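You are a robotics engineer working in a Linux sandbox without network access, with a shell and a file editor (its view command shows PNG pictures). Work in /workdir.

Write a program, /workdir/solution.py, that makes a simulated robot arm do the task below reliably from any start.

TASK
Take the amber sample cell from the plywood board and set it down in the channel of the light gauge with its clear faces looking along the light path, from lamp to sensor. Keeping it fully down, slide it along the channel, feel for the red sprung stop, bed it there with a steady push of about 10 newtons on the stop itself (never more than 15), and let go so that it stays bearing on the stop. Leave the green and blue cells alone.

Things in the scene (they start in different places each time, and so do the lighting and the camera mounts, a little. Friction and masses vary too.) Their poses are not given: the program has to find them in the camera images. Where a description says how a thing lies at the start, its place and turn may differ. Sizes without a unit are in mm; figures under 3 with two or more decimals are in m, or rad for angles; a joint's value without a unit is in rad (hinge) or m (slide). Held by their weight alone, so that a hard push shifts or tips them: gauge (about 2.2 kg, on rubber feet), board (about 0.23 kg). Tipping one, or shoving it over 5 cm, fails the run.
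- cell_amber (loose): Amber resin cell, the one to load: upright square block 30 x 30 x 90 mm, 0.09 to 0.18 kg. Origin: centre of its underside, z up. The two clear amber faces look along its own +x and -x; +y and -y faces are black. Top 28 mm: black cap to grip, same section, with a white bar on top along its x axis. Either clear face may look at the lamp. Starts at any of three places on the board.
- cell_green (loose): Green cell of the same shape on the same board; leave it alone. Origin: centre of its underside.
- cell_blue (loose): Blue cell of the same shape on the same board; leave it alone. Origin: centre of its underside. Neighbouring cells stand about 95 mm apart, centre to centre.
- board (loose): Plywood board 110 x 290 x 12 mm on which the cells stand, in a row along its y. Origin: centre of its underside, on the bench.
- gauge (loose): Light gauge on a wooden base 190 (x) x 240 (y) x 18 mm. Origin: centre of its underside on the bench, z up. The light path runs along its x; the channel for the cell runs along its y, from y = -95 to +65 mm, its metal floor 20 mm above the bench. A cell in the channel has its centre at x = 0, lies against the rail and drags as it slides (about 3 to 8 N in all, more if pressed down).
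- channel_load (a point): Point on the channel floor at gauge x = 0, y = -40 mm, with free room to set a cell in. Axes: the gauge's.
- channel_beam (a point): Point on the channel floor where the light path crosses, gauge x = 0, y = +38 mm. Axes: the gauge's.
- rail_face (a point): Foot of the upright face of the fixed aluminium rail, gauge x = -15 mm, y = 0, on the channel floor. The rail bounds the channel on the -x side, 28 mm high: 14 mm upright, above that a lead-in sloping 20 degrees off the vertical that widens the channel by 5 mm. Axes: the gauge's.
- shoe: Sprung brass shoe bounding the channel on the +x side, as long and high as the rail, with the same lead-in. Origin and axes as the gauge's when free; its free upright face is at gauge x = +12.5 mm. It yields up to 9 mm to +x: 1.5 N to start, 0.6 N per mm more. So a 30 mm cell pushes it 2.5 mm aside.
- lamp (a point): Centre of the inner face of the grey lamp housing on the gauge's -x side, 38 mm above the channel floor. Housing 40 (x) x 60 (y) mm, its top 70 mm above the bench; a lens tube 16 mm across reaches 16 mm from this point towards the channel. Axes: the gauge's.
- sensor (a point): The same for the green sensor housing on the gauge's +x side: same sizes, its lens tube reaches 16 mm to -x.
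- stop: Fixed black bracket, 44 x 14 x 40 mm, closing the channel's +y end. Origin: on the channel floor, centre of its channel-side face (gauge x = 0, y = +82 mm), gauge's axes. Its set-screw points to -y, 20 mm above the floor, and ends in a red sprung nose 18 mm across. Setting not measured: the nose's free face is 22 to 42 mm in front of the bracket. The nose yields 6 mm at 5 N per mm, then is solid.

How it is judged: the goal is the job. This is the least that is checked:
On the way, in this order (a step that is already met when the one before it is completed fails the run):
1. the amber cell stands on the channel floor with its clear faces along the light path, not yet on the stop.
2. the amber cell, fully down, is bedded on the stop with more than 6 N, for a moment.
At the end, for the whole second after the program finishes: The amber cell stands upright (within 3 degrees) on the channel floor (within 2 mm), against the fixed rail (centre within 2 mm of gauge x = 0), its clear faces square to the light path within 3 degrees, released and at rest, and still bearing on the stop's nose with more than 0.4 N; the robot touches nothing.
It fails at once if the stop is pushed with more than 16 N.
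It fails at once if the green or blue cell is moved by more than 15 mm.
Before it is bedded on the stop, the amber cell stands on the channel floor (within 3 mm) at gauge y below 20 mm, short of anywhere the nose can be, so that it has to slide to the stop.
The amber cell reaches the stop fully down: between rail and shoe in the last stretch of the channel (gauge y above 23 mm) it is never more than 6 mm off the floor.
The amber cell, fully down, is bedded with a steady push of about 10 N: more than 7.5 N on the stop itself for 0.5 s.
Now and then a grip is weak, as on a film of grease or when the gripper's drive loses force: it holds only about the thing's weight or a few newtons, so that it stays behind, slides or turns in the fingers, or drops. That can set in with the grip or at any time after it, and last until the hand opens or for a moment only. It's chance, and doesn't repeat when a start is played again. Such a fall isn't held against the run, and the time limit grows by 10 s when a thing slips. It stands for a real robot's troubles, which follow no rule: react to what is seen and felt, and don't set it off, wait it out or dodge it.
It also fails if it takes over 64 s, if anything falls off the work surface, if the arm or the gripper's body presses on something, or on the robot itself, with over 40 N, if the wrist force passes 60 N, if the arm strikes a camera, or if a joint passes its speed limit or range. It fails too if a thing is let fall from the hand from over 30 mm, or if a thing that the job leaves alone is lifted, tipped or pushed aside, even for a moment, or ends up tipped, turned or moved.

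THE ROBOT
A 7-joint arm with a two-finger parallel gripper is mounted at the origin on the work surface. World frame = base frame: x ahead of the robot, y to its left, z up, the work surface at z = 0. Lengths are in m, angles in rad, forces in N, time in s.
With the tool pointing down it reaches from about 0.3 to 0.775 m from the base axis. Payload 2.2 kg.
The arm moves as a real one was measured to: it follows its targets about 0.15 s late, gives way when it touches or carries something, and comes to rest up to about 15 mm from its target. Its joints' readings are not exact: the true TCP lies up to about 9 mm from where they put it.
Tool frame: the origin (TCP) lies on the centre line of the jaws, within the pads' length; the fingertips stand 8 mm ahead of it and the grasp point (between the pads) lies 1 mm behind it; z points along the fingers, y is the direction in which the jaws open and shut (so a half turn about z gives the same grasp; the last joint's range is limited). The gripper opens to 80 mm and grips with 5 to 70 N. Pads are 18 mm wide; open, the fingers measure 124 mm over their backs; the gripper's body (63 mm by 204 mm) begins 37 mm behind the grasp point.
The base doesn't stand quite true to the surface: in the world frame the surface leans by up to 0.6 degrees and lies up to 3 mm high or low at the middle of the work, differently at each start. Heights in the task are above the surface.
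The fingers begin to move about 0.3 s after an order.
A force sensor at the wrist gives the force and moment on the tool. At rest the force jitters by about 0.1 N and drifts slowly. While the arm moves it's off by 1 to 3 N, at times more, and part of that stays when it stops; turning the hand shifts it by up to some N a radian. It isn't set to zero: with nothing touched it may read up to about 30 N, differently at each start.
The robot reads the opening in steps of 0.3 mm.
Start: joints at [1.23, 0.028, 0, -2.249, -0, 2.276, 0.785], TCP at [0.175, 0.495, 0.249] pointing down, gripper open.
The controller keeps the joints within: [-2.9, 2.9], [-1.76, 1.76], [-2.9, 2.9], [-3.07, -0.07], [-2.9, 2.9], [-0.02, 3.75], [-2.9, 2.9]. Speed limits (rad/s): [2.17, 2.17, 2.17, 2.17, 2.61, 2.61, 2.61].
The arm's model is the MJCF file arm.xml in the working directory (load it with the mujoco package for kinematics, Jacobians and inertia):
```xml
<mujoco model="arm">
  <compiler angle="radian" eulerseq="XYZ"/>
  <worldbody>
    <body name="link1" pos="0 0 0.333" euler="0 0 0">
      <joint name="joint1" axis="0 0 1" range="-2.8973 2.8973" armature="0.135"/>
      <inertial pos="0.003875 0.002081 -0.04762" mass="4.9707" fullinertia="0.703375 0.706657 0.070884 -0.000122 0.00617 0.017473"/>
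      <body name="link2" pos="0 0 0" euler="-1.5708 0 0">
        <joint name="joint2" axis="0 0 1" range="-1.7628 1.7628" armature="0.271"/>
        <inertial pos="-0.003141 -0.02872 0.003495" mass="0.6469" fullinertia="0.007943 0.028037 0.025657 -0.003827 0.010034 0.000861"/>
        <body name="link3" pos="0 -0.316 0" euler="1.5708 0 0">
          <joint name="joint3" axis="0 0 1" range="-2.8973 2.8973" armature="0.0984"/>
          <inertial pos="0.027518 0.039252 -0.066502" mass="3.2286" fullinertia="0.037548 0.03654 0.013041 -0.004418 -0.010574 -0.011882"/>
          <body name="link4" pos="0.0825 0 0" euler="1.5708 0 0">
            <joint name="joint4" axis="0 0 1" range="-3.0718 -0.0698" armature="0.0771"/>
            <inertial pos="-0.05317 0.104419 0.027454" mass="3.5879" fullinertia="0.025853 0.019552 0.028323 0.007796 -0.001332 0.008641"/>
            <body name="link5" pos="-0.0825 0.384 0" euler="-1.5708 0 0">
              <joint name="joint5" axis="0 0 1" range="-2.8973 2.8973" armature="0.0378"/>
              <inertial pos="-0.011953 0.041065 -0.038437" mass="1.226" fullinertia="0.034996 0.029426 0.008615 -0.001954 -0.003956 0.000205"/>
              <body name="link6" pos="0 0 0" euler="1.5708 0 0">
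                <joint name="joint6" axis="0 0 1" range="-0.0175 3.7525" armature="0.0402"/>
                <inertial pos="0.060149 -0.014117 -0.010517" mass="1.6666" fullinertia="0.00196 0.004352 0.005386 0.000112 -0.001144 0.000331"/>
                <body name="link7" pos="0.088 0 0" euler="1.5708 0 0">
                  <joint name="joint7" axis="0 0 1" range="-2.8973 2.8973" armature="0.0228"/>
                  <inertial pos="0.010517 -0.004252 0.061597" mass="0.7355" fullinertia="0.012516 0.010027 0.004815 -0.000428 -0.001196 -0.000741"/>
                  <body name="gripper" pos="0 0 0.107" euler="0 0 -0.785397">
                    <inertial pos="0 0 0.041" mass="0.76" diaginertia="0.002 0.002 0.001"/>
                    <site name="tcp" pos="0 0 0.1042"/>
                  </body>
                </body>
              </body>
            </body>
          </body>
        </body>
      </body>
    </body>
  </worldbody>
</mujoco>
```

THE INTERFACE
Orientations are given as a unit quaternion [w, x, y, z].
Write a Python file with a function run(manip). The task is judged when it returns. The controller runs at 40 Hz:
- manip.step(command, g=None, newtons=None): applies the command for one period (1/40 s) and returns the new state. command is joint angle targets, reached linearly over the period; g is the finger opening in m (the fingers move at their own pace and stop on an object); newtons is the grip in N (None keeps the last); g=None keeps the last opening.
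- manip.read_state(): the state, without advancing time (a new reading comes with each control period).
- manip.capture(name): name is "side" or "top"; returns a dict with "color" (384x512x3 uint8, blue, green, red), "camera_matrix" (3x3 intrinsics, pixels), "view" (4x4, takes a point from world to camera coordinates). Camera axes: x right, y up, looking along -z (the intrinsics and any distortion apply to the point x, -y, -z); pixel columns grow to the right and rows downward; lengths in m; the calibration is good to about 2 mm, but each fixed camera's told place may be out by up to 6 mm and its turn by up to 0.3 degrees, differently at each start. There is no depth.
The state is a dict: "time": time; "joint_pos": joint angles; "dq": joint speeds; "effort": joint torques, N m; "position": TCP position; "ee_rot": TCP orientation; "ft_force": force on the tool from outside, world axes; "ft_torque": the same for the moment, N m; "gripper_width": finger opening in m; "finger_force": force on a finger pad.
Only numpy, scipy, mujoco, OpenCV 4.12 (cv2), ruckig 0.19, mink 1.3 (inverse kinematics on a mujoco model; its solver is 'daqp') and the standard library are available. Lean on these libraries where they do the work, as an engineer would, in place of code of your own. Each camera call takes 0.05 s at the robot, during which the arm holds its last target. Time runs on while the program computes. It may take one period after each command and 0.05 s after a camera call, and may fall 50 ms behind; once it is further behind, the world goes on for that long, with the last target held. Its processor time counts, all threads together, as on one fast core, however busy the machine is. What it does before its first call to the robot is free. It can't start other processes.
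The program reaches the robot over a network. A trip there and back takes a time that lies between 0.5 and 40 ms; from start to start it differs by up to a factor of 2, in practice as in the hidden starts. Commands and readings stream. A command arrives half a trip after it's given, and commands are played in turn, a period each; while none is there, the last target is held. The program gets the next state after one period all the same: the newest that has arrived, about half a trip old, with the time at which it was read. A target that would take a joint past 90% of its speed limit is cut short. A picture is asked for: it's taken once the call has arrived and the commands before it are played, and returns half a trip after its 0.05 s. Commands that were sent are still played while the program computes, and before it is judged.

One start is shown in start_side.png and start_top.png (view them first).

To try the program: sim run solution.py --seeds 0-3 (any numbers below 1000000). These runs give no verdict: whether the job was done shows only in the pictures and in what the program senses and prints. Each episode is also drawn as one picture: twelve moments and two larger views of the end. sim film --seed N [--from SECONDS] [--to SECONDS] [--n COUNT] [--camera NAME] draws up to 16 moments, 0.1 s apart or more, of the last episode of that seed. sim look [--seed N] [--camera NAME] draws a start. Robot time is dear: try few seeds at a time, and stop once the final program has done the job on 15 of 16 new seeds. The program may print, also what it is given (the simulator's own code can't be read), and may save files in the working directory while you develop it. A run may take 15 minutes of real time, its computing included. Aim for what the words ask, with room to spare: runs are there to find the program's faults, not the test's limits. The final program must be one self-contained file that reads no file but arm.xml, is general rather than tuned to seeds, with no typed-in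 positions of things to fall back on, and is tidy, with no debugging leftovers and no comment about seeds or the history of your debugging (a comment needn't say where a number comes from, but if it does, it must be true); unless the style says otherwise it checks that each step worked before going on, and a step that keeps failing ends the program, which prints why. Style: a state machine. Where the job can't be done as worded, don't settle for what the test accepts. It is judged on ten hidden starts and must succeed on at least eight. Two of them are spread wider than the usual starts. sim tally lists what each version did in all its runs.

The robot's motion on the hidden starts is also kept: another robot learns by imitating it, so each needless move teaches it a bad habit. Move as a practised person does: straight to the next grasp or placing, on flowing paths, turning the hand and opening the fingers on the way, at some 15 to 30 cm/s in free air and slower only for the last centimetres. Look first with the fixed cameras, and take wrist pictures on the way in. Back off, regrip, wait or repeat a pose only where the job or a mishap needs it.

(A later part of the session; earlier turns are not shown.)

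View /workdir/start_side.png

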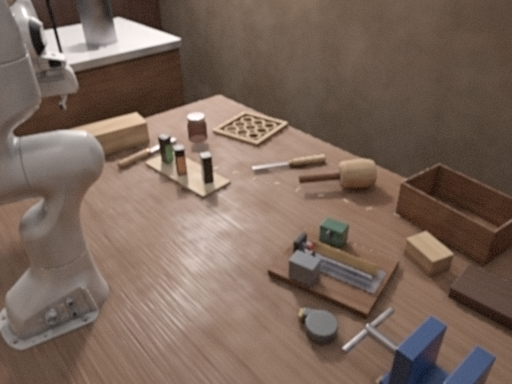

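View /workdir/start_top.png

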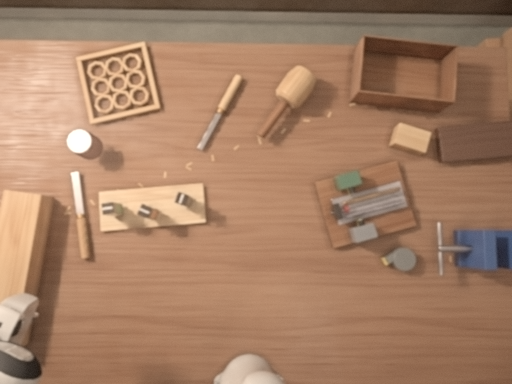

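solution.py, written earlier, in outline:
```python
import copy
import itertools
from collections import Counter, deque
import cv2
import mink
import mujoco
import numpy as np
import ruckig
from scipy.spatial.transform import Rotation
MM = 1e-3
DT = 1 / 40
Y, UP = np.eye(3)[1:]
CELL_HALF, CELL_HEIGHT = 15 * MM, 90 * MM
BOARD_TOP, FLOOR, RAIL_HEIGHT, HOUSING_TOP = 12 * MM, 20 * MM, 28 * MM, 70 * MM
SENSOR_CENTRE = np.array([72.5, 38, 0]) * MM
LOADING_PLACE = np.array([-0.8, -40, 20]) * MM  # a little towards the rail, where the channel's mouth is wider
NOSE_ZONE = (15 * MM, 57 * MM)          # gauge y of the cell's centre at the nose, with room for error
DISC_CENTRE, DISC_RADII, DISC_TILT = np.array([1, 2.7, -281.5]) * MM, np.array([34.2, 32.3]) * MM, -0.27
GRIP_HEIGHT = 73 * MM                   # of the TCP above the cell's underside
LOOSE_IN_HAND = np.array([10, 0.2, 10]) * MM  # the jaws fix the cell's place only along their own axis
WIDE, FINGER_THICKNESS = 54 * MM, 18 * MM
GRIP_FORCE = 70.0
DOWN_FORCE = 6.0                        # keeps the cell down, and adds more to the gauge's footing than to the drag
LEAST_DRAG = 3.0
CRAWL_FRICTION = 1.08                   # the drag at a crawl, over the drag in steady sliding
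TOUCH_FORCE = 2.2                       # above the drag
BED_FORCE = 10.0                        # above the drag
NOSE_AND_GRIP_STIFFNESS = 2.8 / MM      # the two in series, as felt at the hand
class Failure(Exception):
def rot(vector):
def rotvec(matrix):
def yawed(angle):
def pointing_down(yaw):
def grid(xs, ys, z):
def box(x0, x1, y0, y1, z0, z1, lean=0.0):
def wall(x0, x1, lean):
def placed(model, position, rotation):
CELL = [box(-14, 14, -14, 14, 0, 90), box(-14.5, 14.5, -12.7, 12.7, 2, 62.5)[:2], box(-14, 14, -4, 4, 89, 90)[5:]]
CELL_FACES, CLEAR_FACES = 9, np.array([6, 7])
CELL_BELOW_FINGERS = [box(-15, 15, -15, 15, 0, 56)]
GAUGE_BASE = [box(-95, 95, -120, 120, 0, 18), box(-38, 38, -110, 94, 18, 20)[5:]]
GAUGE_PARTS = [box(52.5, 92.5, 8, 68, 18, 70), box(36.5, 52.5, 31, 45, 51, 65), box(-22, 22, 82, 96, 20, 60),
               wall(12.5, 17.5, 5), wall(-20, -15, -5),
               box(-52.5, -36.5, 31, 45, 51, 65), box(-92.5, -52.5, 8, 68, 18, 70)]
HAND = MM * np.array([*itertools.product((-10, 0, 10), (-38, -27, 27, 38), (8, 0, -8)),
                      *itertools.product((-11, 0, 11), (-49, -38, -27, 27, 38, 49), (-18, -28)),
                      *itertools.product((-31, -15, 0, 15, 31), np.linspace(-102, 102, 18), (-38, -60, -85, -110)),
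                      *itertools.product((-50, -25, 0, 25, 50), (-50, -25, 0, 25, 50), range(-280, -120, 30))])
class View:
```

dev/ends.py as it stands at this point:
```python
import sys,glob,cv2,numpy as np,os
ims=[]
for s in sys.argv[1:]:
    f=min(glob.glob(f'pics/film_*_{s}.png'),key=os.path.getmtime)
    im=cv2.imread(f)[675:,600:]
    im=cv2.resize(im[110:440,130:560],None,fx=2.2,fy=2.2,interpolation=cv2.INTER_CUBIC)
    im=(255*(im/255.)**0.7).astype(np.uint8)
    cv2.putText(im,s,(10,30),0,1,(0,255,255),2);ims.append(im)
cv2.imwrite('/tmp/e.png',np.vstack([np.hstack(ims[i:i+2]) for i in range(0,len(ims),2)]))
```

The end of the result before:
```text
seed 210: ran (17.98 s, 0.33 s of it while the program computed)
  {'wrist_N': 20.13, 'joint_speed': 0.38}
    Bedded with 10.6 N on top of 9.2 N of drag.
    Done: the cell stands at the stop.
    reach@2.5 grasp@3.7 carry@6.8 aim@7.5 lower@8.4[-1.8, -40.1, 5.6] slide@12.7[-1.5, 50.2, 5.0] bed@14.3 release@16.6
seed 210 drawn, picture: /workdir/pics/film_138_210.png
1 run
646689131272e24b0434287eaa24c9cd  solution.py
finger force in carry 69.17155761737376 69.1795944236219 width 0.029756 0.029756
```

```bash
cd /workdir && python3 - <<'P'
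import pickle,numpy as np
np.set_printoptions(suppress=True,precision=1)
L,S,e=pickle.load(open('data/r210.pkl','rb'))
for l in [l for l in L if l['tag']=='lower']: print('%.2f'%l['time'],l['foot']*1e3,l['felt'])
print({k:v*1e3 for k,v in e.items()})
P
```

```text
7.57 [ -0.7 -40.1  31.2] [ 0.2 -0.2 -1.6]
7.59 [ -0.9 -40.   30.3] [ 1.7 -0.8 -1.8]
7.62 [ -1.1 -40.   29.5] [ 1.7 -0.7 -2.3]
7.64 [ -1.3 -40.   28.7] [ 1.4 -0.3 -2. ]
7.67 [ -1.4 -40.   28. ] [ 1.6 -0.3 -1.8]
7.69 [ -1.6 -40.   27.3] [ 1.7  0.2 -2. ]
7.72 [ -1.7 -40.   26.5] [ 1.4  0.  -2.3]
7.74 [ -1.8 -40.   25.8] [ 2.  -0.2 -3. ]
7.77 [ -1.9 -40.   25. ] [ 1.4 -0.5 -3.1]
7.79 [ -2.  -40.   24.2] [ 1.7 -0.2 -3. ]
7.82 [ -2.1 -39.9  23.3] [ 1.7  0.3 -2.6]
7.84 [ -2.2 -39.8  22.5] [ 1.7  0.4 -2. ]
7.87 [ -2.4 -39.8  21.6] [ 1.8  0.5 -2.3]
7.89 [ -2.5 -39.8  20.8] [ 2.2  0.4 -2.9]
7.92 [ -2.4 -39.8  20. ] [ 1.7 -0.1 -3.8]
7.94 [ -2.3 -40.   19.5] [ 1.5 -0.  -4.4]
7.97 [ -2.2 -40.   19. ] [ 1.8 -0.8 -7.2]
7.99 [ -2.2 -40.   18.5] [ 2.3 -0.3 -7.4]
8.02 [ -2.3 -40.1  17.9] [ 0.3  1.1 -3.2]
8.04 [ -2.3 -40.1  17. ] [-0.   0.5 -4. ]
8.07 [ -2.3 -40.1  16.1] [ 0.3 -0.2 -3.5]
8.09 [ -2.3 -40.1  15.1] [-0.1  0.2 -3.6]
8.12 [ -2.4 -40.   14. ] [-0.4  0.2 -3.7]
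8.14 [ -2.4 -40.   13. ] [-0.1  0.6 -4. ]
8.17 [ -2.4 -40.   12. ] [ 0.2  0.3 -4.6]
8.19 [ -2.4 -40.   10.9] [-0.3  0.1 -4. ]
8.22 [ -2.4 -40.    9.9] [-0.6  0.6 -4.1]
8.24 [ -2.4 -40.    9. ] [-0.1 -0.1 -4.2]
8.27 [ -2.4 -40.    8. ] [ 0.3  0.3 -4.1]
8.29 [ -2.3 -40.    7.1] [-0.4  0.1 -4.5]
8.32 [ -2.3 -40.1   6.2] [-0.6 -0.4 -5. ]
8.34 [ -2.1 -40.2   5.5] [-1.  -0.3 -5. ]
8.37 [ -1.8 -40.2   5.6] [  1.4  -5.8 -19.8]
8.39 [ -1.7 -40.1   5.6] [ 1.5 -2.9 -9.7]
8.42 [ -1.8 -40.1   5.6] [  1.8  -3.5 -11.6]
{'top': array([-0.7, -6. , -0. , -2.2,  0.9, -0.4, -0.3]), 'side': array([-0.8,  0.7,  1.8,  0.9, -0.7,  3. ,  0.6]), 'bench': array([-0.1,  0.8,  4.1]), 'joints': array([  1.7,   3.1,   2.6,  -5.5,  10.5, -17.9,   0. ]), 'gauge': array([ 458.7, -248. ]), 'cell': array([572.3, 374.1]), 'foot': array([ 0.8, -0. , 71.8])}
```

```bash
cd /workdir && sim run solution.py --seeds 212-215 | sed 's/peaks (.*): //' && python3 dev/ends.py 212 213 214 215; md5sum solution.py; sim tally
```

View /tmp/e.png

```text
seed 212: ran (16.95 s, 0.32 s of it while the program computed)
  {'wrist_N': 17.73, 'joint_speed': 0.4}
  printed:
    Bedded with 10.4 N on top of 6.3 N of drag.
    Done: the cell stands at the stop.
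seed 213: ran (16.68 s, 0.31 s of it while the program computed)
  {'wrist_N': 19.06, 'joint_speed': 0.43}
  printed:
    Bedded with 10.3 N on top of 8.6 N of drag.
    Done: the cell stands at the stop.
seed 214: ran (16.72 s, 0.27 s of it while the program computed)
  {'wrist_N': 17.55, 'joint_speed': 0.56}
  printed:
    Bedded with 10.1 N on top of 7.2 N of drag.
    Done: the cell stands at the stop.
seed 215: ran (16.64 s, 0.33 s of it while the program computed)
  {'wrist_N': 18.62, 'joint_speed': 0.35}
  printed:
    Bedded with 10.9 N on top of 7.4 N of drag.
    Done: the cell stands at the stop.
seed 212 drawn, picture: /workdir/pics/film_142_212.png
seed 213 drawn, picture: /workdir/pics/film_142_213.png
seed 214 drawn, picture: /workdir/pics/film_142_214.png
seed 215 drawn, picture: /workdir/pics/film_142_215.png
4 run
646689131272e24b0434287eaa24c9cd  solution.py
versions 1-7: 77 runs
version 8, dev/logged.py: 6 runs, on seeds 16-21; peak wrist force 56 N, highest fall 87 mm, largest shift of a thing to be left alone 11 mm
version 9, dev/logged.py: 6 runs, on seeds 16-21; peak wrist force 16 N, highest fall 78 mm, largest shift of a thing to be left alone 11 mm
version 10, dev/logged.py: 8 runs, on seeds 19-26; peak wrist force 20 N, highest fall 93 mm, largest shift of a thing to be left alone 9 mm
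version 11, dev/logged.py: 8 runs, on seeds 19-26; peak wrist force 22 N, highest fall 93 mm, largest shift of a thing to be left alone 9 mm
version 12, dev/logged.py: 6 runs, on seeds 30-35; peak wrist force 17 N, highest fall 0 mm, largest shift of a thing to be left alone 8 mm
version 13, dev/logged.py: 2 runs, on seeds 16-17; peak wrist force 17 N, highest fall 0 mm, largest shift of a thing to be left alone 11 mm
version 14, dev/logged.py: 2 runs, on seeds 16-17; peak wrist force 20 N, highest fall 0 mm, largest shift of a thing to be left alone 11 mm
version 15, dev/logged.py: 4 runs, on seeds 0-1,16-17; peak wrist force 23 N, highest fall 0 mm, largest shift of a thing to be left alone 11 mm
version 16, dev/logged.py: 2 runs, on seeds 33-34; peak wrist force 22 N, highest fall 0 mm, largest shift of a thing to be left alone 4 mm
version 17, dev/logged.py: 4 runs, on seeds 100-103; peak wrist force 20 N, highest fall 0 mm, largest shift of a thing to be left alone 11 mm
version 18, solution.py as it stands: 16 runs, on seeds 200-215; peak wrist force 22 N, highest fall 0 mm, largest shift of a thing to be left alone 11 mm
version 19, dev/logged.py: 1 runs, on seeds 210; peak wrist force 20 N, highest fall 0 mm, largest shift of a thing to be left alone 3 mm
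```

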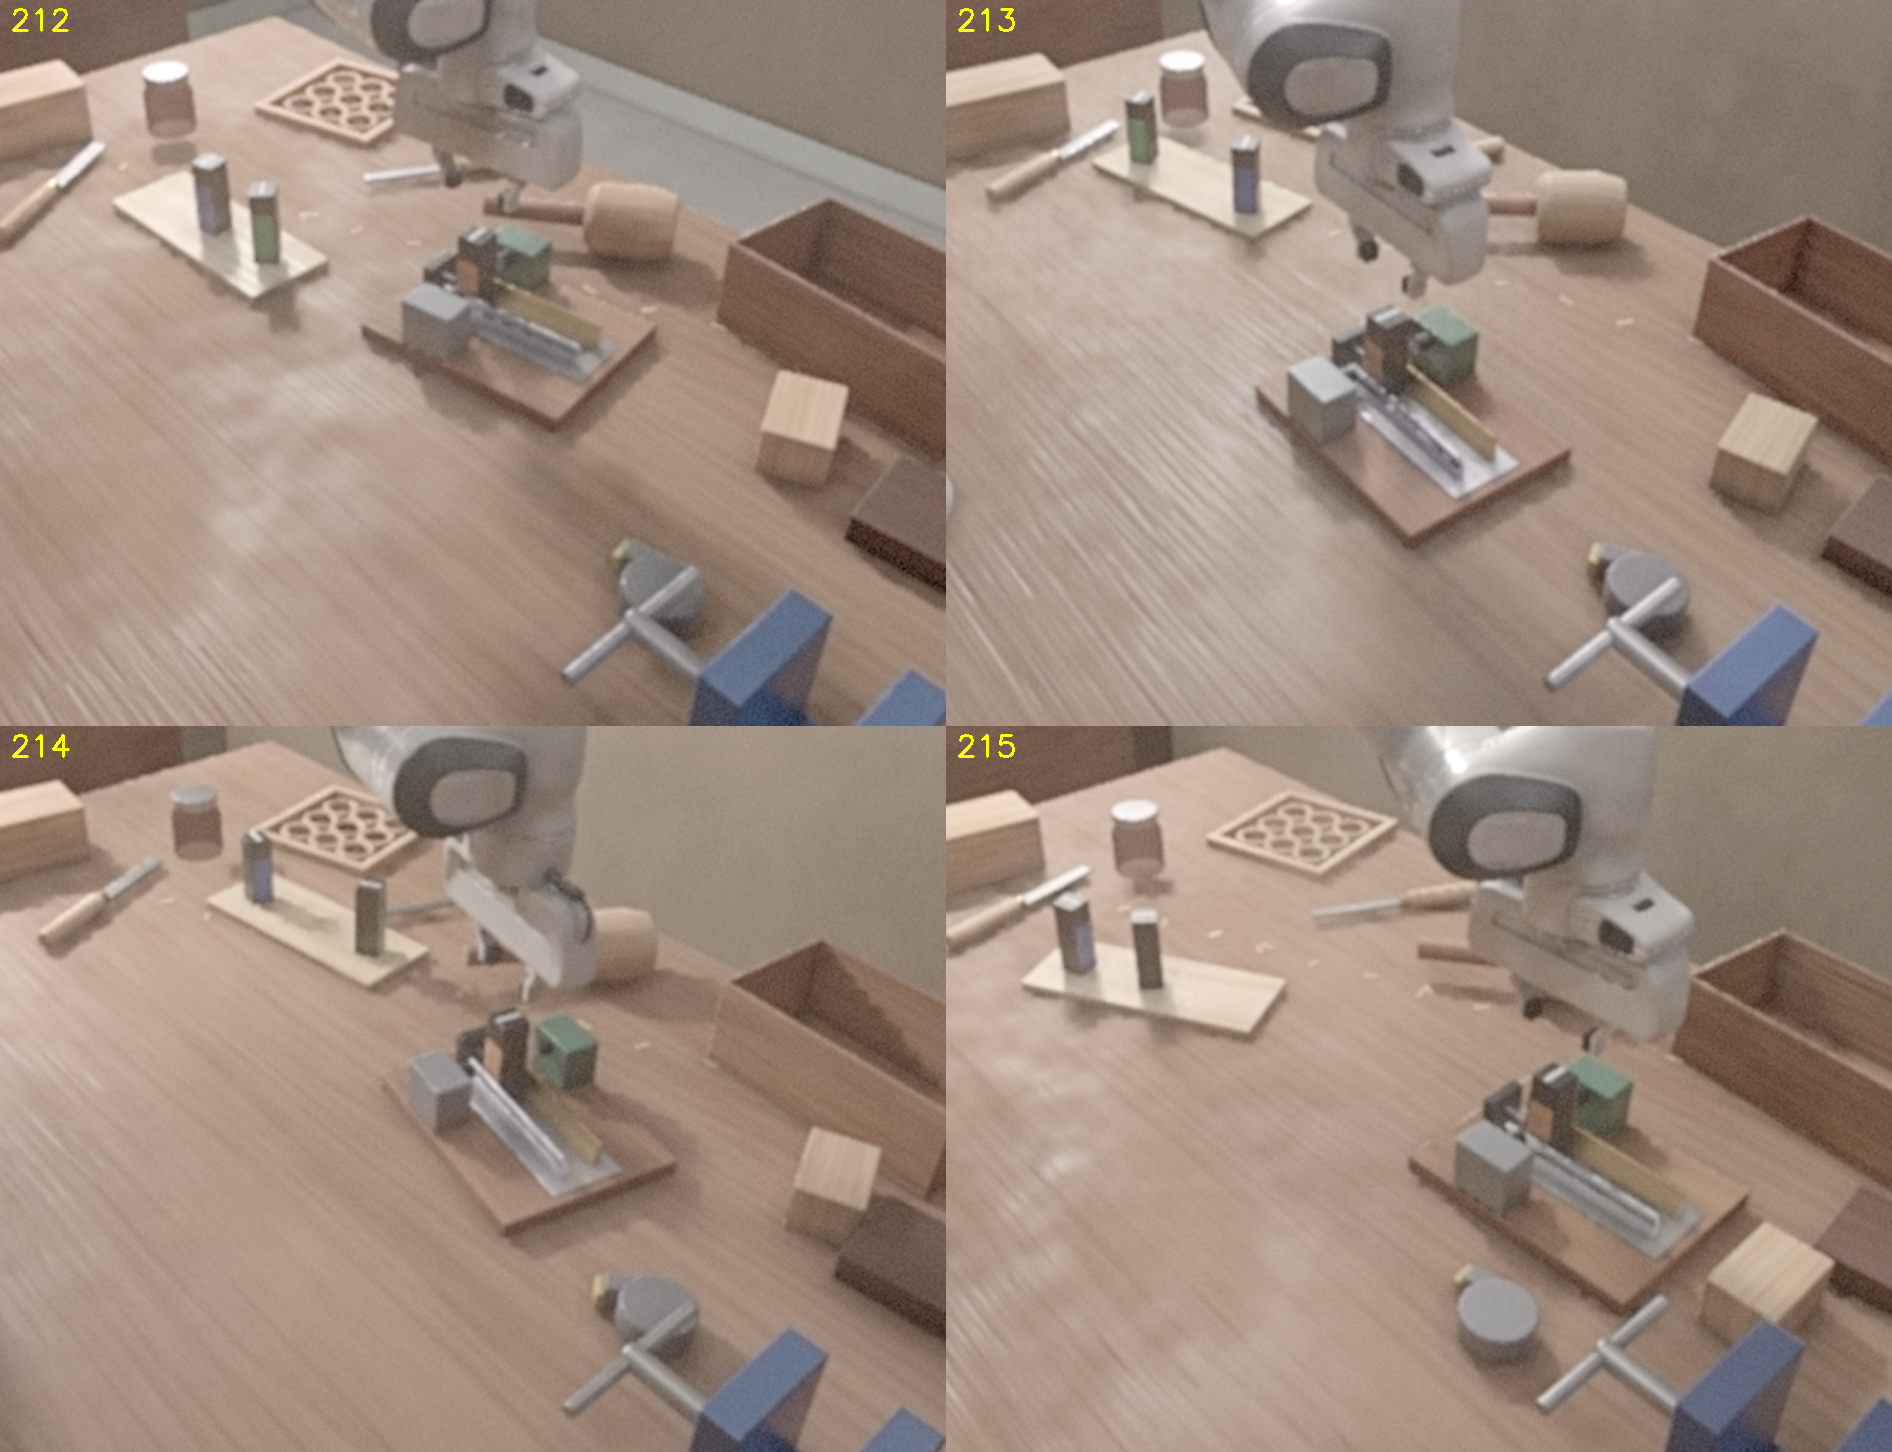

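```bash
cd /workdir && python3 - <<'P'
import pickle,numpy as np,cv2
rows=[]
for s in [16,17,19,20,22,23,25,26,30,31,32,33,34,35,100,101,102,103,210]:
    L,S,e=pickle.load(open(f'data/r{s}.pkl','rb'))
    sl=[l for l in L if l['tag']=='slide']
    print(s,(sl[-1]['foot']*1e3).round(1),'bench',(e['bench']*1e3).round(1),'cell',e['cell'].round(3),[(n,t) for n,_,_,t,_ in S][:8])
for s in [16,17,210]:
    L,S,e=pickle.load(open(f'data/r{s}.pkl','rb'))
    row=[]
    for cam in('side','top'):
        im=[r['color'] for n,r,*_ in S if n==cam]
        row+=[im[0],np.clip(128+2*(im[-1].astype(int)-im[0]),0,255).astype(np.uint8)]
    rows.append(np.hstack(row))
cv2.imwrite('/tmp/p.png',np.vstack(rows))
P
sim tally --help 2>&1 | head -20; sim --help 2>&1 | head -30
```

View /tmp/p.png

```text
16 [ 0.8 45.7  1.8] bench [ 0.4  0.3 -1. ] cell [0.488 0.087] [('top', 'survey'), ('side', 'survey'), ('top', 'reach'), ('top', 'aim'), ('side', 'aim'), ('side', 'confirm'), ('side', '<module>')]
17 [ 0.7 34.7  0.2] bench [-0.1 -0.4  5.9] cell [0.458 0.102] [('top', 'survey'), ('side', 'survey'), ('top', 'reach'), ('top', 'aim'), ('side', 'aim'), ('side', 'confirm'), ('side', '<module>')]
19 [ 1.6 40.8 -3.7] bench [-0.4  1.1  4.6] cell [0.408 0.004] [('top', 'survey'), ('side', 'survey'), ('top', 'reach'), ('top', 'search'), ('side', 'search'), ('top', 'search'), ('side', 'search'), ('top', 'reach')]
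20 [ 0.6 39.9 -0.8] bench [ 0.2 -2.1 -4.2] cell [ 0.413 -0.002] [('top', 'survey'), ('side', 'survey'), ('top', 'reach'), ('top', 'search'), ('side', 'search'), ('top', 'search'), ('side', 'search'), ('top', 'search')]
22 [ 1.1 37.2  1.9] bench [-0.4 -0.5  2.2] cell [0.507 0.099] [('top', 'survey'), ('side', 'survey'), ('top', 'reach'), ('top', 'search'), ('side', 'search'), ('top', 'search'), ('side', 'search'), ('top', 'reach')]
23 [ 1.2 33.1  1.9] bench [ 0.1 -0.1  0.3] cell [ 0.583 -0.04 ] [('top', 'survey'), ('side', 'survey'), ('top', 'reach'), ('top', 'search'), ('side', 'search'), ('top', 'reach'), ('top', 'aim'), ('side', 'aim')]
25 [ 1.  36.3 -0.3] bench [ 0.1 -0.5  0.6] cell [0.509 0.006] [('top', 'survey'), ('side', 'survey'), ('top', 'reach'), ('top', 'search'), ('side', 'search'), ('top', 'search'), ('side', 'search'), ('top', 'search')]
26 [ 1.5 30.5  0.6] bench [-0.8  0.6 -1.1] cell [ 0.358 -0.073] [('top', 'survey'), ('side', 'survey'), ('top', 'reach'), ('top', 'search'), ('side', 'search'), ('top', 'search'), ('side', 'search'), ('top', 'reach')]
30 [ 1.2 29.5 -0.7] bench [-0.3 -0.4 -2.7] cell [0.631 0.209] [('top', 'survey'), ('side', 'survey'), ('top', 'reach'), ('top', 'aim'), ('side', 'aim'), ('side', 'confirm'), ('side', '<module>')]
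31 [ 0.1 44.6 -0.6] bench [-0.9 -0.6  3.7] cell [0.407 0.341] [('top', 'survey'), ('side', 'survey'), ('top', 'reach'), ('top', 'aim'), ('side', 'aim'), ('side', 'confirm'), ('side', '<module>')]
32 [ 0.3 33.7 -0.4] bench [0.4 0.5 4.3] cell [0.508 0.236] [('top', 'survey'), ('side', 'survey'), ('top', 'reach'), ('top', 'aim'), ('side', 'aim'), ('side', 'confirm'), ('side', '<module>')]
33 [ 0.3 33.4  1. ] bench [-0.7 -1.1  1.9] cell [0.498 0.093] [('top', 'survey'), ('side', 'survey'), ('top', 'reach'), ('top', 'aim'), ('side', 'aim'), ('side', 'confirm'), ('side', '<module>')]
34 [-2.8 35.6  2.8] bench [-0.4 -0.3  7. ] cell [0.451 0.265] [('top', 'survey'), ('side', 'survey'), ('top', 'reach'), ('top', 'aim'), ('side', 'aim'), ('side', 'confirm'), ('side', '<module>')]
35 [ 2.4 39.9 -3. ] bench [-0.8  0.2  1.3] cell [0.543 0.232] [('top', 'survey'), ('side', 'survey'), ('top', 'reach'), ('top', 'aim'), ('side', 'aim'), ('side', 'confirm'), ('side', '<module>')]
100 [ 1.  26.   1.5] bench [-0.8  0.   1.8] cell [0.537 0.431] [('top', 'survey'), ('side', 'survey'), ('top', 'reach'), ('top', 'aim'), ('side', 'aim'), ('side', 'confirm'), ('side', '<module>')]
101 [-0.1 42.   1.7] bench [-0.1  0.   0.4] cell [0.542 0.1  ] [('top', 'survey'), ('side', 'survey'), ('top', 'reach'), ('top', 'aim'), ('side', 'aim'), ('side', 'confirm'), ('side', '<module>')]
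102 [ 0.3 32.9 -0.5] bench [-1.   1.5  4.3] cell [0.581 0.141] [('top', 'survey'), ('side', 'survey'), ('top', 'reach'), ('top', 'aim'), ('side', 'aim'), ('side', 'confirm'), ('side', '<module>')]
103 [-2.6 30.3  3.4] bench [-0.3  1.4  7.9] cell [0.533 0.222] [('top', 'survey'), ('side', 'survey'), ('top', 'reach'), ('top', 'aim'), ('side', 'aim'), ('side', 'confirm'), ('side', '<module>')]
210 [-1.5 50.2  5. ] bench [-0.1  0.8  4.1] cell [0.572 0.374] [('top', 'survey'), ('side', 'survey'), ('top', 'reach'), ('top', 'aim'), ('side', 'aim'), ('side', 'confirm'), ('side', '<module>')]
usage: sim tally [-h] [program]

positional arguments:
  program

options:
  -h, --help  show this help message and exit
usage: sim [-h] {run,look,film,tally} ...

positional arguments:
  {run,look,film,tally}

options:
  -h, --help            show this help message and exit
```

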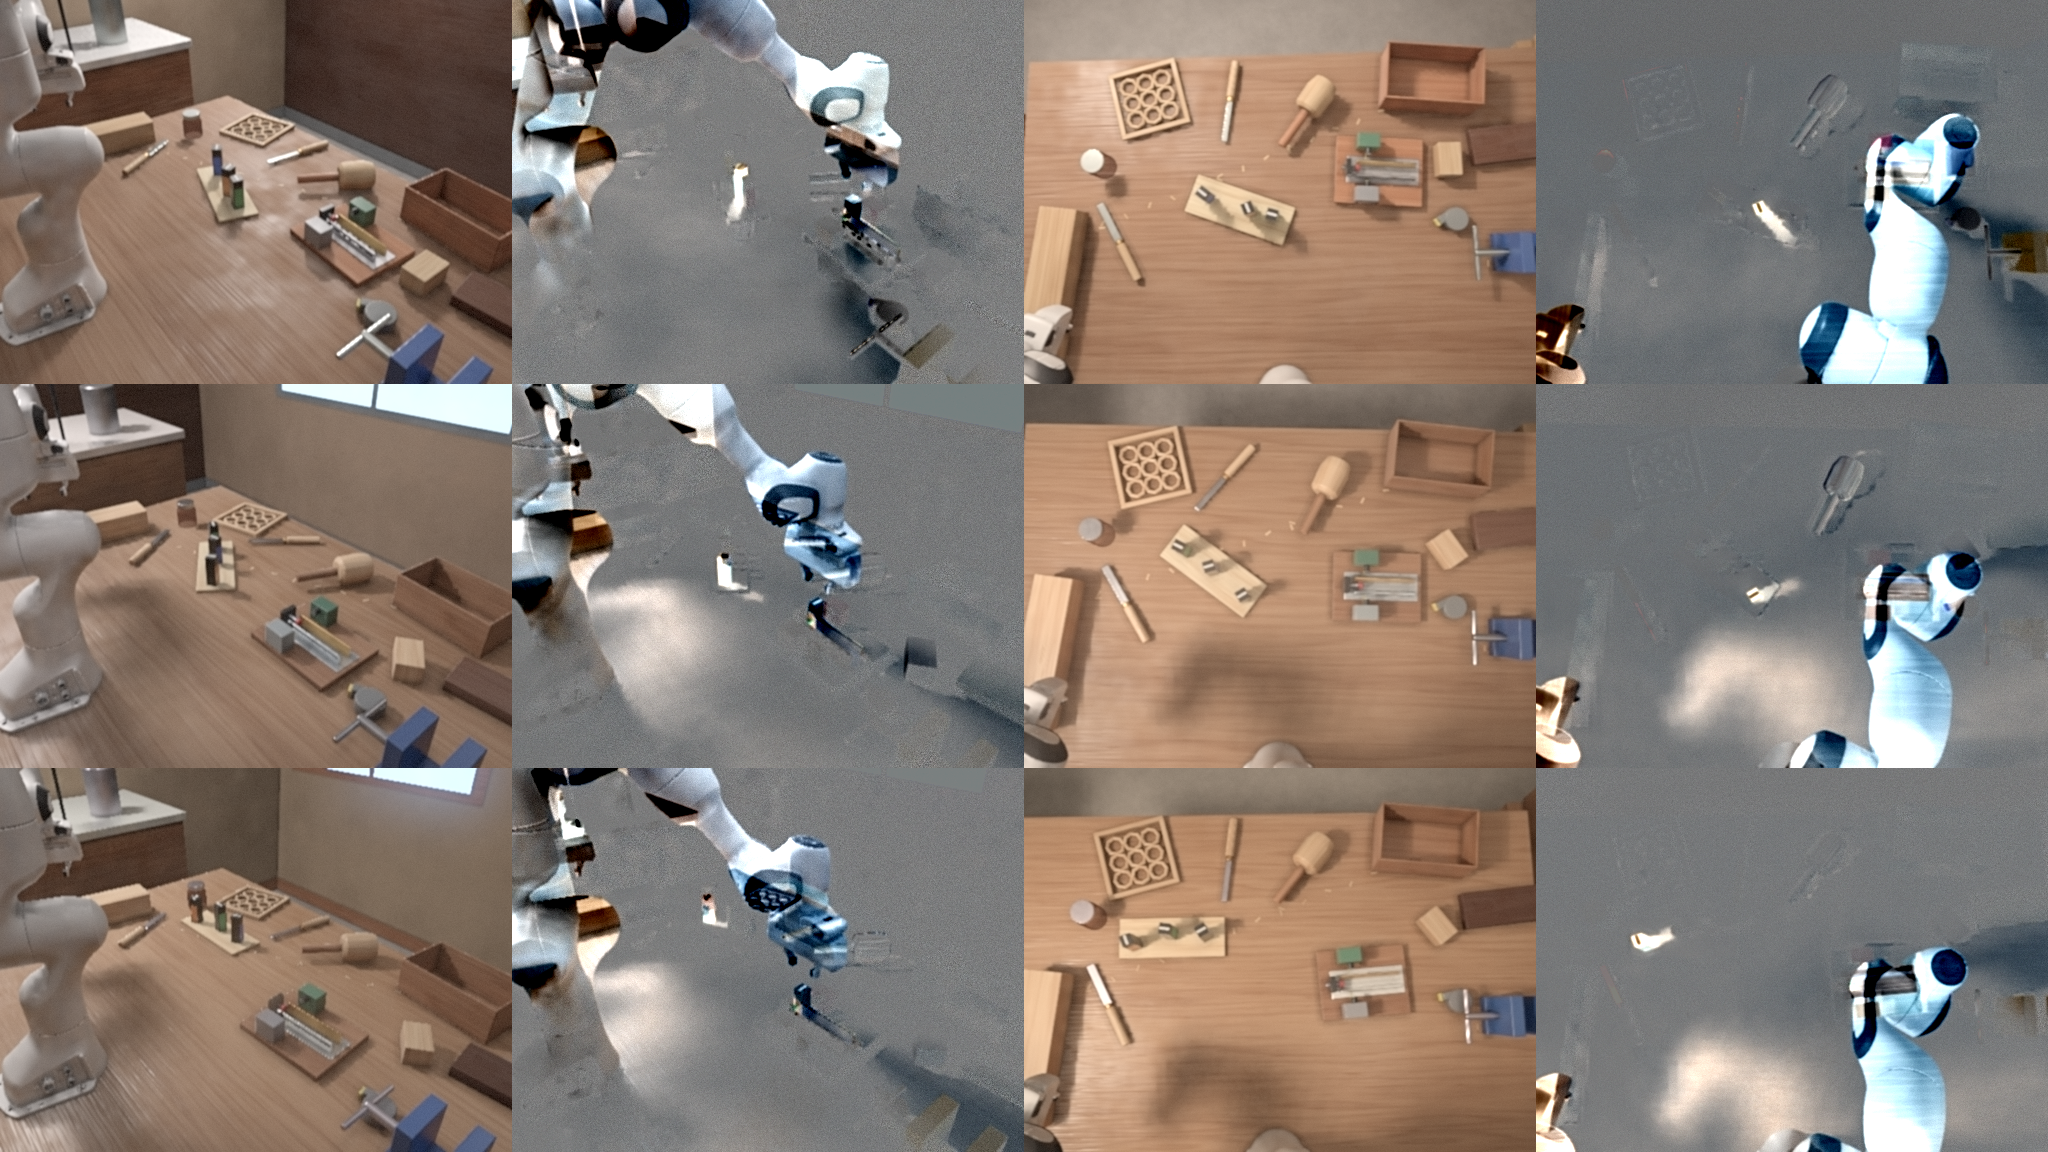

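```bash
cd /workdir && OMP_NUM_THREADS=1 OPENBLAS_NUM_THREADS=1 python3 - <<'P'
import pickle,numpy as np,cv2
from solution import *
np.set_printoptions(suppress=True,precision=1)
tiles=[]
def mallet(a,b):
    def g(v):
        x=np.log(v.image[...,1]+5);return (cv2.GaussianBlur(x,(0,0),1)-cv2.GaussianBlur(x,(0,0),6))[45:150,240:335]
    w=np.eye(2,3,dtype=np.float32)
    try:w=cv2.findTransformECC(g(a),g(b),w,cv2.MOTION_TRANSLATION,(3,100,1e-5),None,5)[1]
    except cv2.error:return np.nan
    return 1e3*np.linalg.norm(a.at_height(np.array([290,95])+w[:,2],.03)-a.at_height([290,95],.03))
for s in [*range(0,18),*range(30,36),100,101,102,103,210]:
    L,S,e=pickle.load(open(f'data/r{s}.pkl','rb'))
    T={t:View(n,r) for n,r,_,t,_ in S if n=='top'}
    top=T['survey'];g=fit_gauge(top,spot_gauge(top),[2,1,1,0,0])
    cells=[fit_standing(top,c,BOARD_TOP) for c in spot_row(top,g)]
    cells=sorted(cells,key=lambda c:np.linalg.norm(c[:2]-e['cell']))[1:]
    d=[fit_standing(T['aim'],c,BOARD_TOP)-fit_standing(top,c,BOARD_TOP) for c in cells]
    m=top.at_height([290,95],.03)
    print(s,'others mm',np.array([np.linalg.norm(x[:2])*1e3 for x in d]),'deg',np.degrees([x[2] for x in d]),'mallet mm at reach %.1f aim %.1f'%(mallet(top,T['reach']),mallet(top,T['aim'])),'TCP nearest %.0f mm'%(1e3*min(np.linalg.norm(l['position']-m) for l in L)))
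    if s in(16,17,100,101,102,103):
        c=lambda v:v.image[40:170,220:350]
        tiles.append(np.vstack([c(top),128+4*(c(T['reach'])-c(top)-np.median(c(T['reach'])-c(top),(0,1))),128+4*(c(T['aim'])-c(top)-np.median(c(T['aim'])-c(top),(0,1)))]))
cv2.imwrite('/tmp/p.png',cv2.resize(np.hstack(tiles).clip(0,255).astype(np.uint8),None,fx=2,fy=2))
P
```

View /tmp/p.png

```text
0 others mm [0.  0.2] deg [ 0.1 -1.1] mallet mm at reach 0.9 aim 1.8 TCP nearest 298 mm
1 others mm [0.1 0.1] deg [ 0. -0.] mallet mm at reach 1.6 aim 2.1 TCP nearest 237 mm
2 others mm [0.1 0. ] deg [ 2.2 -0.3] mallet mm at reach 3.8 aim 3.5 TCP nearest 284 mm
3 others mm [0.2 0.1] deg [ 0.9 -0. ] mallet mm at reach 1.5 aim 3.3 TCP nearest 242 mm
4 others mm [0.2 0. ] deg [-0.9 -0.1] mallet mm at reach 1.8 aim 3.2 TCP nearest 161 mm
5 others mm [0. 0.] deg [-0.3 -0.1] mallet mm at reach 4.9 aim 5.6 TCP nearest 263 mm
6 others mm [0.1 0.2] deg [-0.2 -0.1] mallet mm at reach 1.7 aim 1.2 TCP nearest 178 mm
7 others mm [0.1 0. ] deg [ 0.1 -0.2] mallet mm at reach 4.4 aim 6.9 TCP nearest 245 mm
8 others mm [0.  0.4] deg [0.2 0.1] mallet mm at reach 1.8 aim 2.3 TCP nearest 327 mm
9 others mm [0. 0.] deg [0.  0.3] mallet mm at reach nan aim 1.6 TCP nearest 235 mm
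10 others mm [0.5 0.1] deg [1.5 0.1] mallet mm at reach 2.5 aim 3.1 TCP nearest 237 mm
11 others mm [0.9 0.4] deg [ 1.8 -0.2] mallet mm at reach 2.8 aim 3.3 TCP nearest 278 mm
12 others mm [0.  0.1] deg [0.2 0.3] mallet mm at reach 0.9 aim 1.2 TCP nearest 252 mm
13 others mm [0.1 0. ] deg [-0.3 -0.2] mallet mm at reach 0.1 aim 0.4 TCP nearest 231 mm
14 others mm [0.6 0.1] deg [ 0.2 -0.2] mallet mm at reach 1.6 aim 1.7 TCP nearest 194 mm
15 others mm [0.2 0.4] deg [ 0.5 -0.3] mallet mm at reach 3.0 aim 3.9 TCP nearest 225 mm
16 others mm [0.1 0. ] deg [-0.2 -0. ] mallet mm at reach 2.4 aim 1.9 TCP nearest 253 mm
17 others mm [0.1 0.1] deg [-0.2  0. ] mallet mm at reach 5.7 aim 4.9 TCP nearest 329 mm
30 others mm [0.1 0. ] deg [0.2 0.3] mallet mm at reach 3.7 aim 4.1 TCP nearest 242 mm
31 others mm [0.3 0. ] deg [-0.  -0.4] mallet mm at reach 4.1 aim 2.6 TCP nearest 326 mm
32 others mm [0.2 0.3] deg [ 0.  -0.1] mallet mm at reach 0.4 aim 0.2 TCP nearest 296 mm
33 others mm [0.1 0. ] deg [-0. -0.] mallet mm at reach 0.6 aim 2.6 TCP nearest 148 mm
34 others mm [0. 0.] deg [ 0.  -0.2] mallet mm at reach 2.3 aim 1.7 TCP nearest 338 mm
35 others mm [0.1 0. ] deg [-0.1 -0. ] mallet mm at reach 1.5 aim 0.6 TCP nearest 349 mm
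100 others mm [0.3 0.2] deg [ 0.4 -0.8] mallet mm at reach 0.9 aim 1.8 TCP nearest 282 mm
101 others mm [0.1 0.1] deg [ 0.3 -0. ] mallet mm at reach 1.8 aim 2.2 TCP nearest 287 mm
102 others mm [0.5 0. ] deg [-0.  0.] mallet mm at reach 4.9 aim 5.1 TCP nearest 338 mm
103 others mm [0.2 0.1] deg [ 0.2 -0.1] mallet mm at reach 0.8 aim 0.9 TCP nearest 309 mm
210 others mm [0.1 0.1] deg [0.2 0. ] mallet mm at reach 0.0 aim 0.6 TCP nearest 337 mm
```

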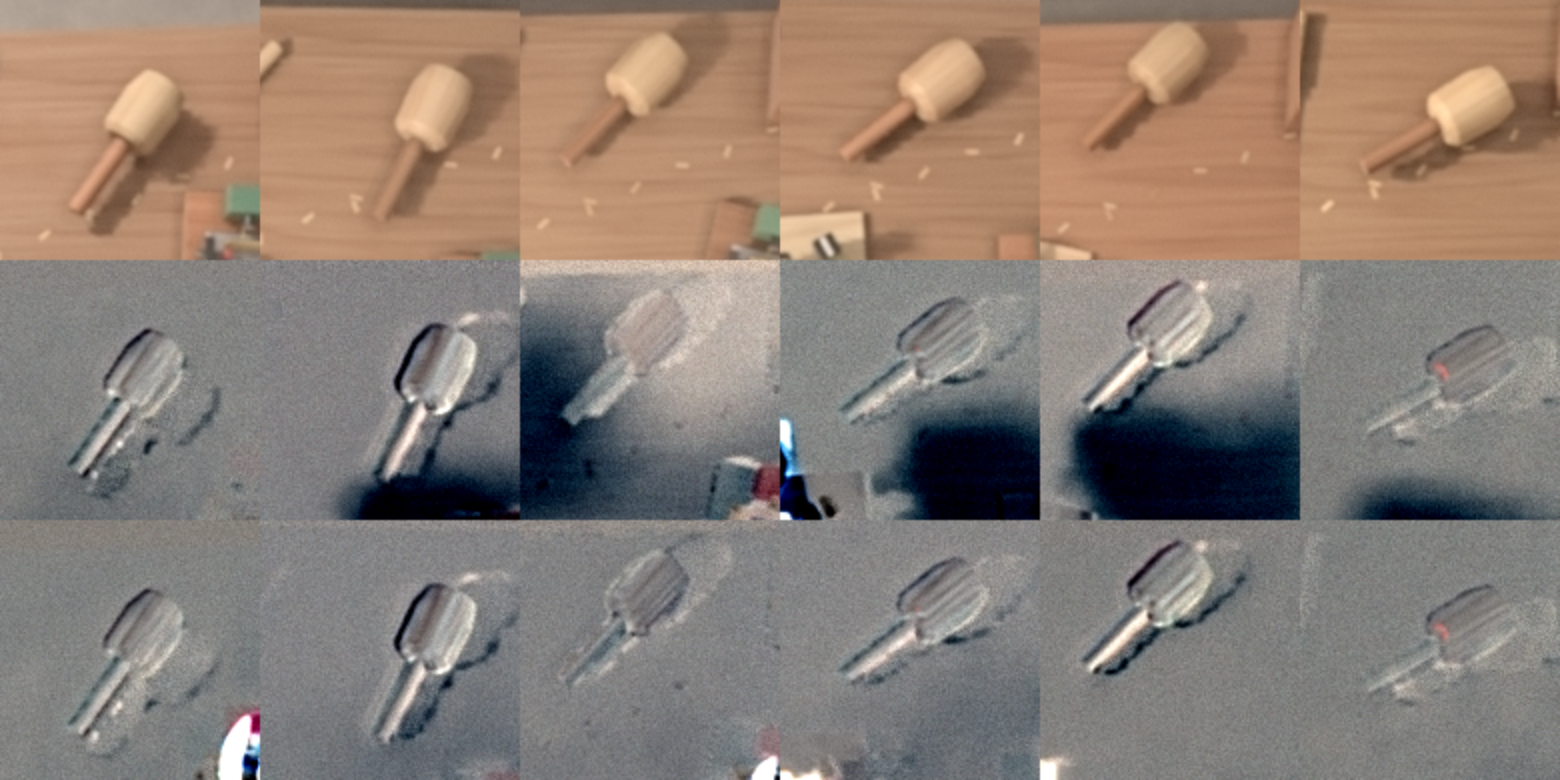

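```bash
cd /workdir && python3 - <<'P'
import glob,os,cv2,numpy as np
T=[]
for s in range(200,216):
    im=cv2.imread(min(glob.glob(f'pics/film_*_{s}.png'),key=os.path.getmtime)).astype(float)
    a,b=im[:225,:300][60:140,80:180],im[450:675,900:][60:140,80:180]
    t=cv2.resize(np.hstack([a,128+2*(b-a-np.median(b-a,(0,1)))]).clip(0,255).astype(np.uint8),None,fx=2.5,fy=2.5,interpolation=cv2.INTER_CUBIC)
    cv2.putText(t,str(s),(4,16),0,.55,(0,255,255),1);T.append(t)
cv2.imwrite('/tmp/p.png',np.vstack([np.hstack(T[i:i+4]) for i in range(0,16,4)]))
P
md5sum solution.py; grep -n -i -E 'seed|debug|open\(|pickle|imwrite|todo' solution.py; wc -l solution.py; rm -rf __pycache__
```

View /tmp/p.png

```text
646689131272e24b0434287eaa24c9cd  solution.py
1266 solution.py
```

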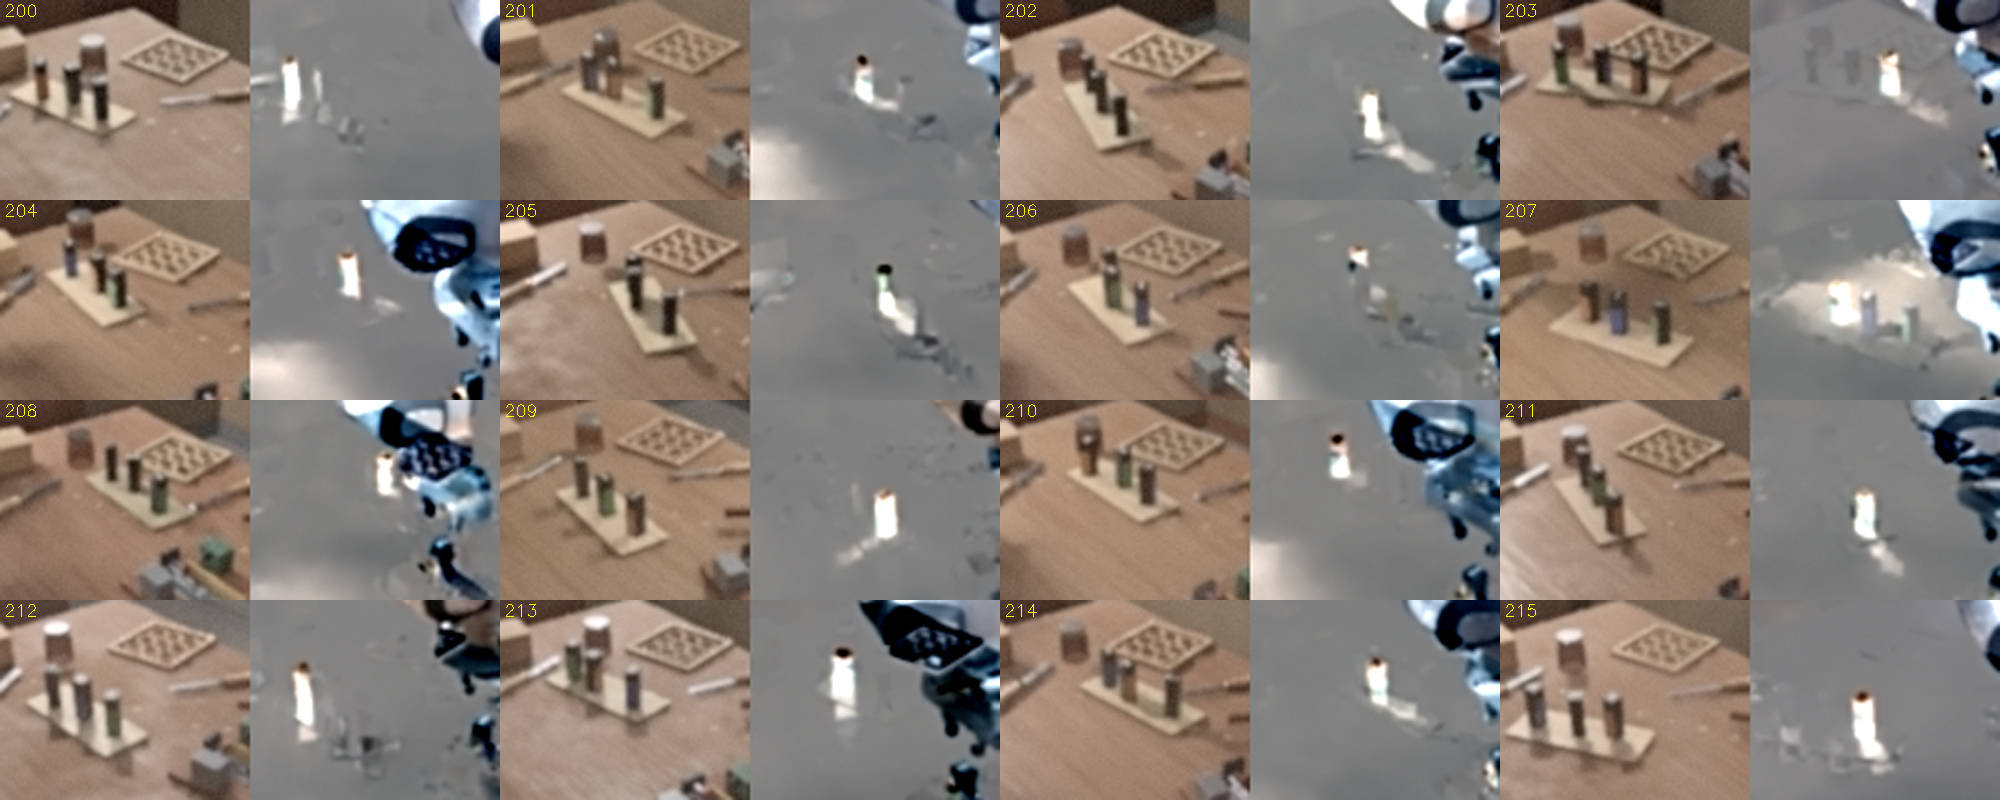

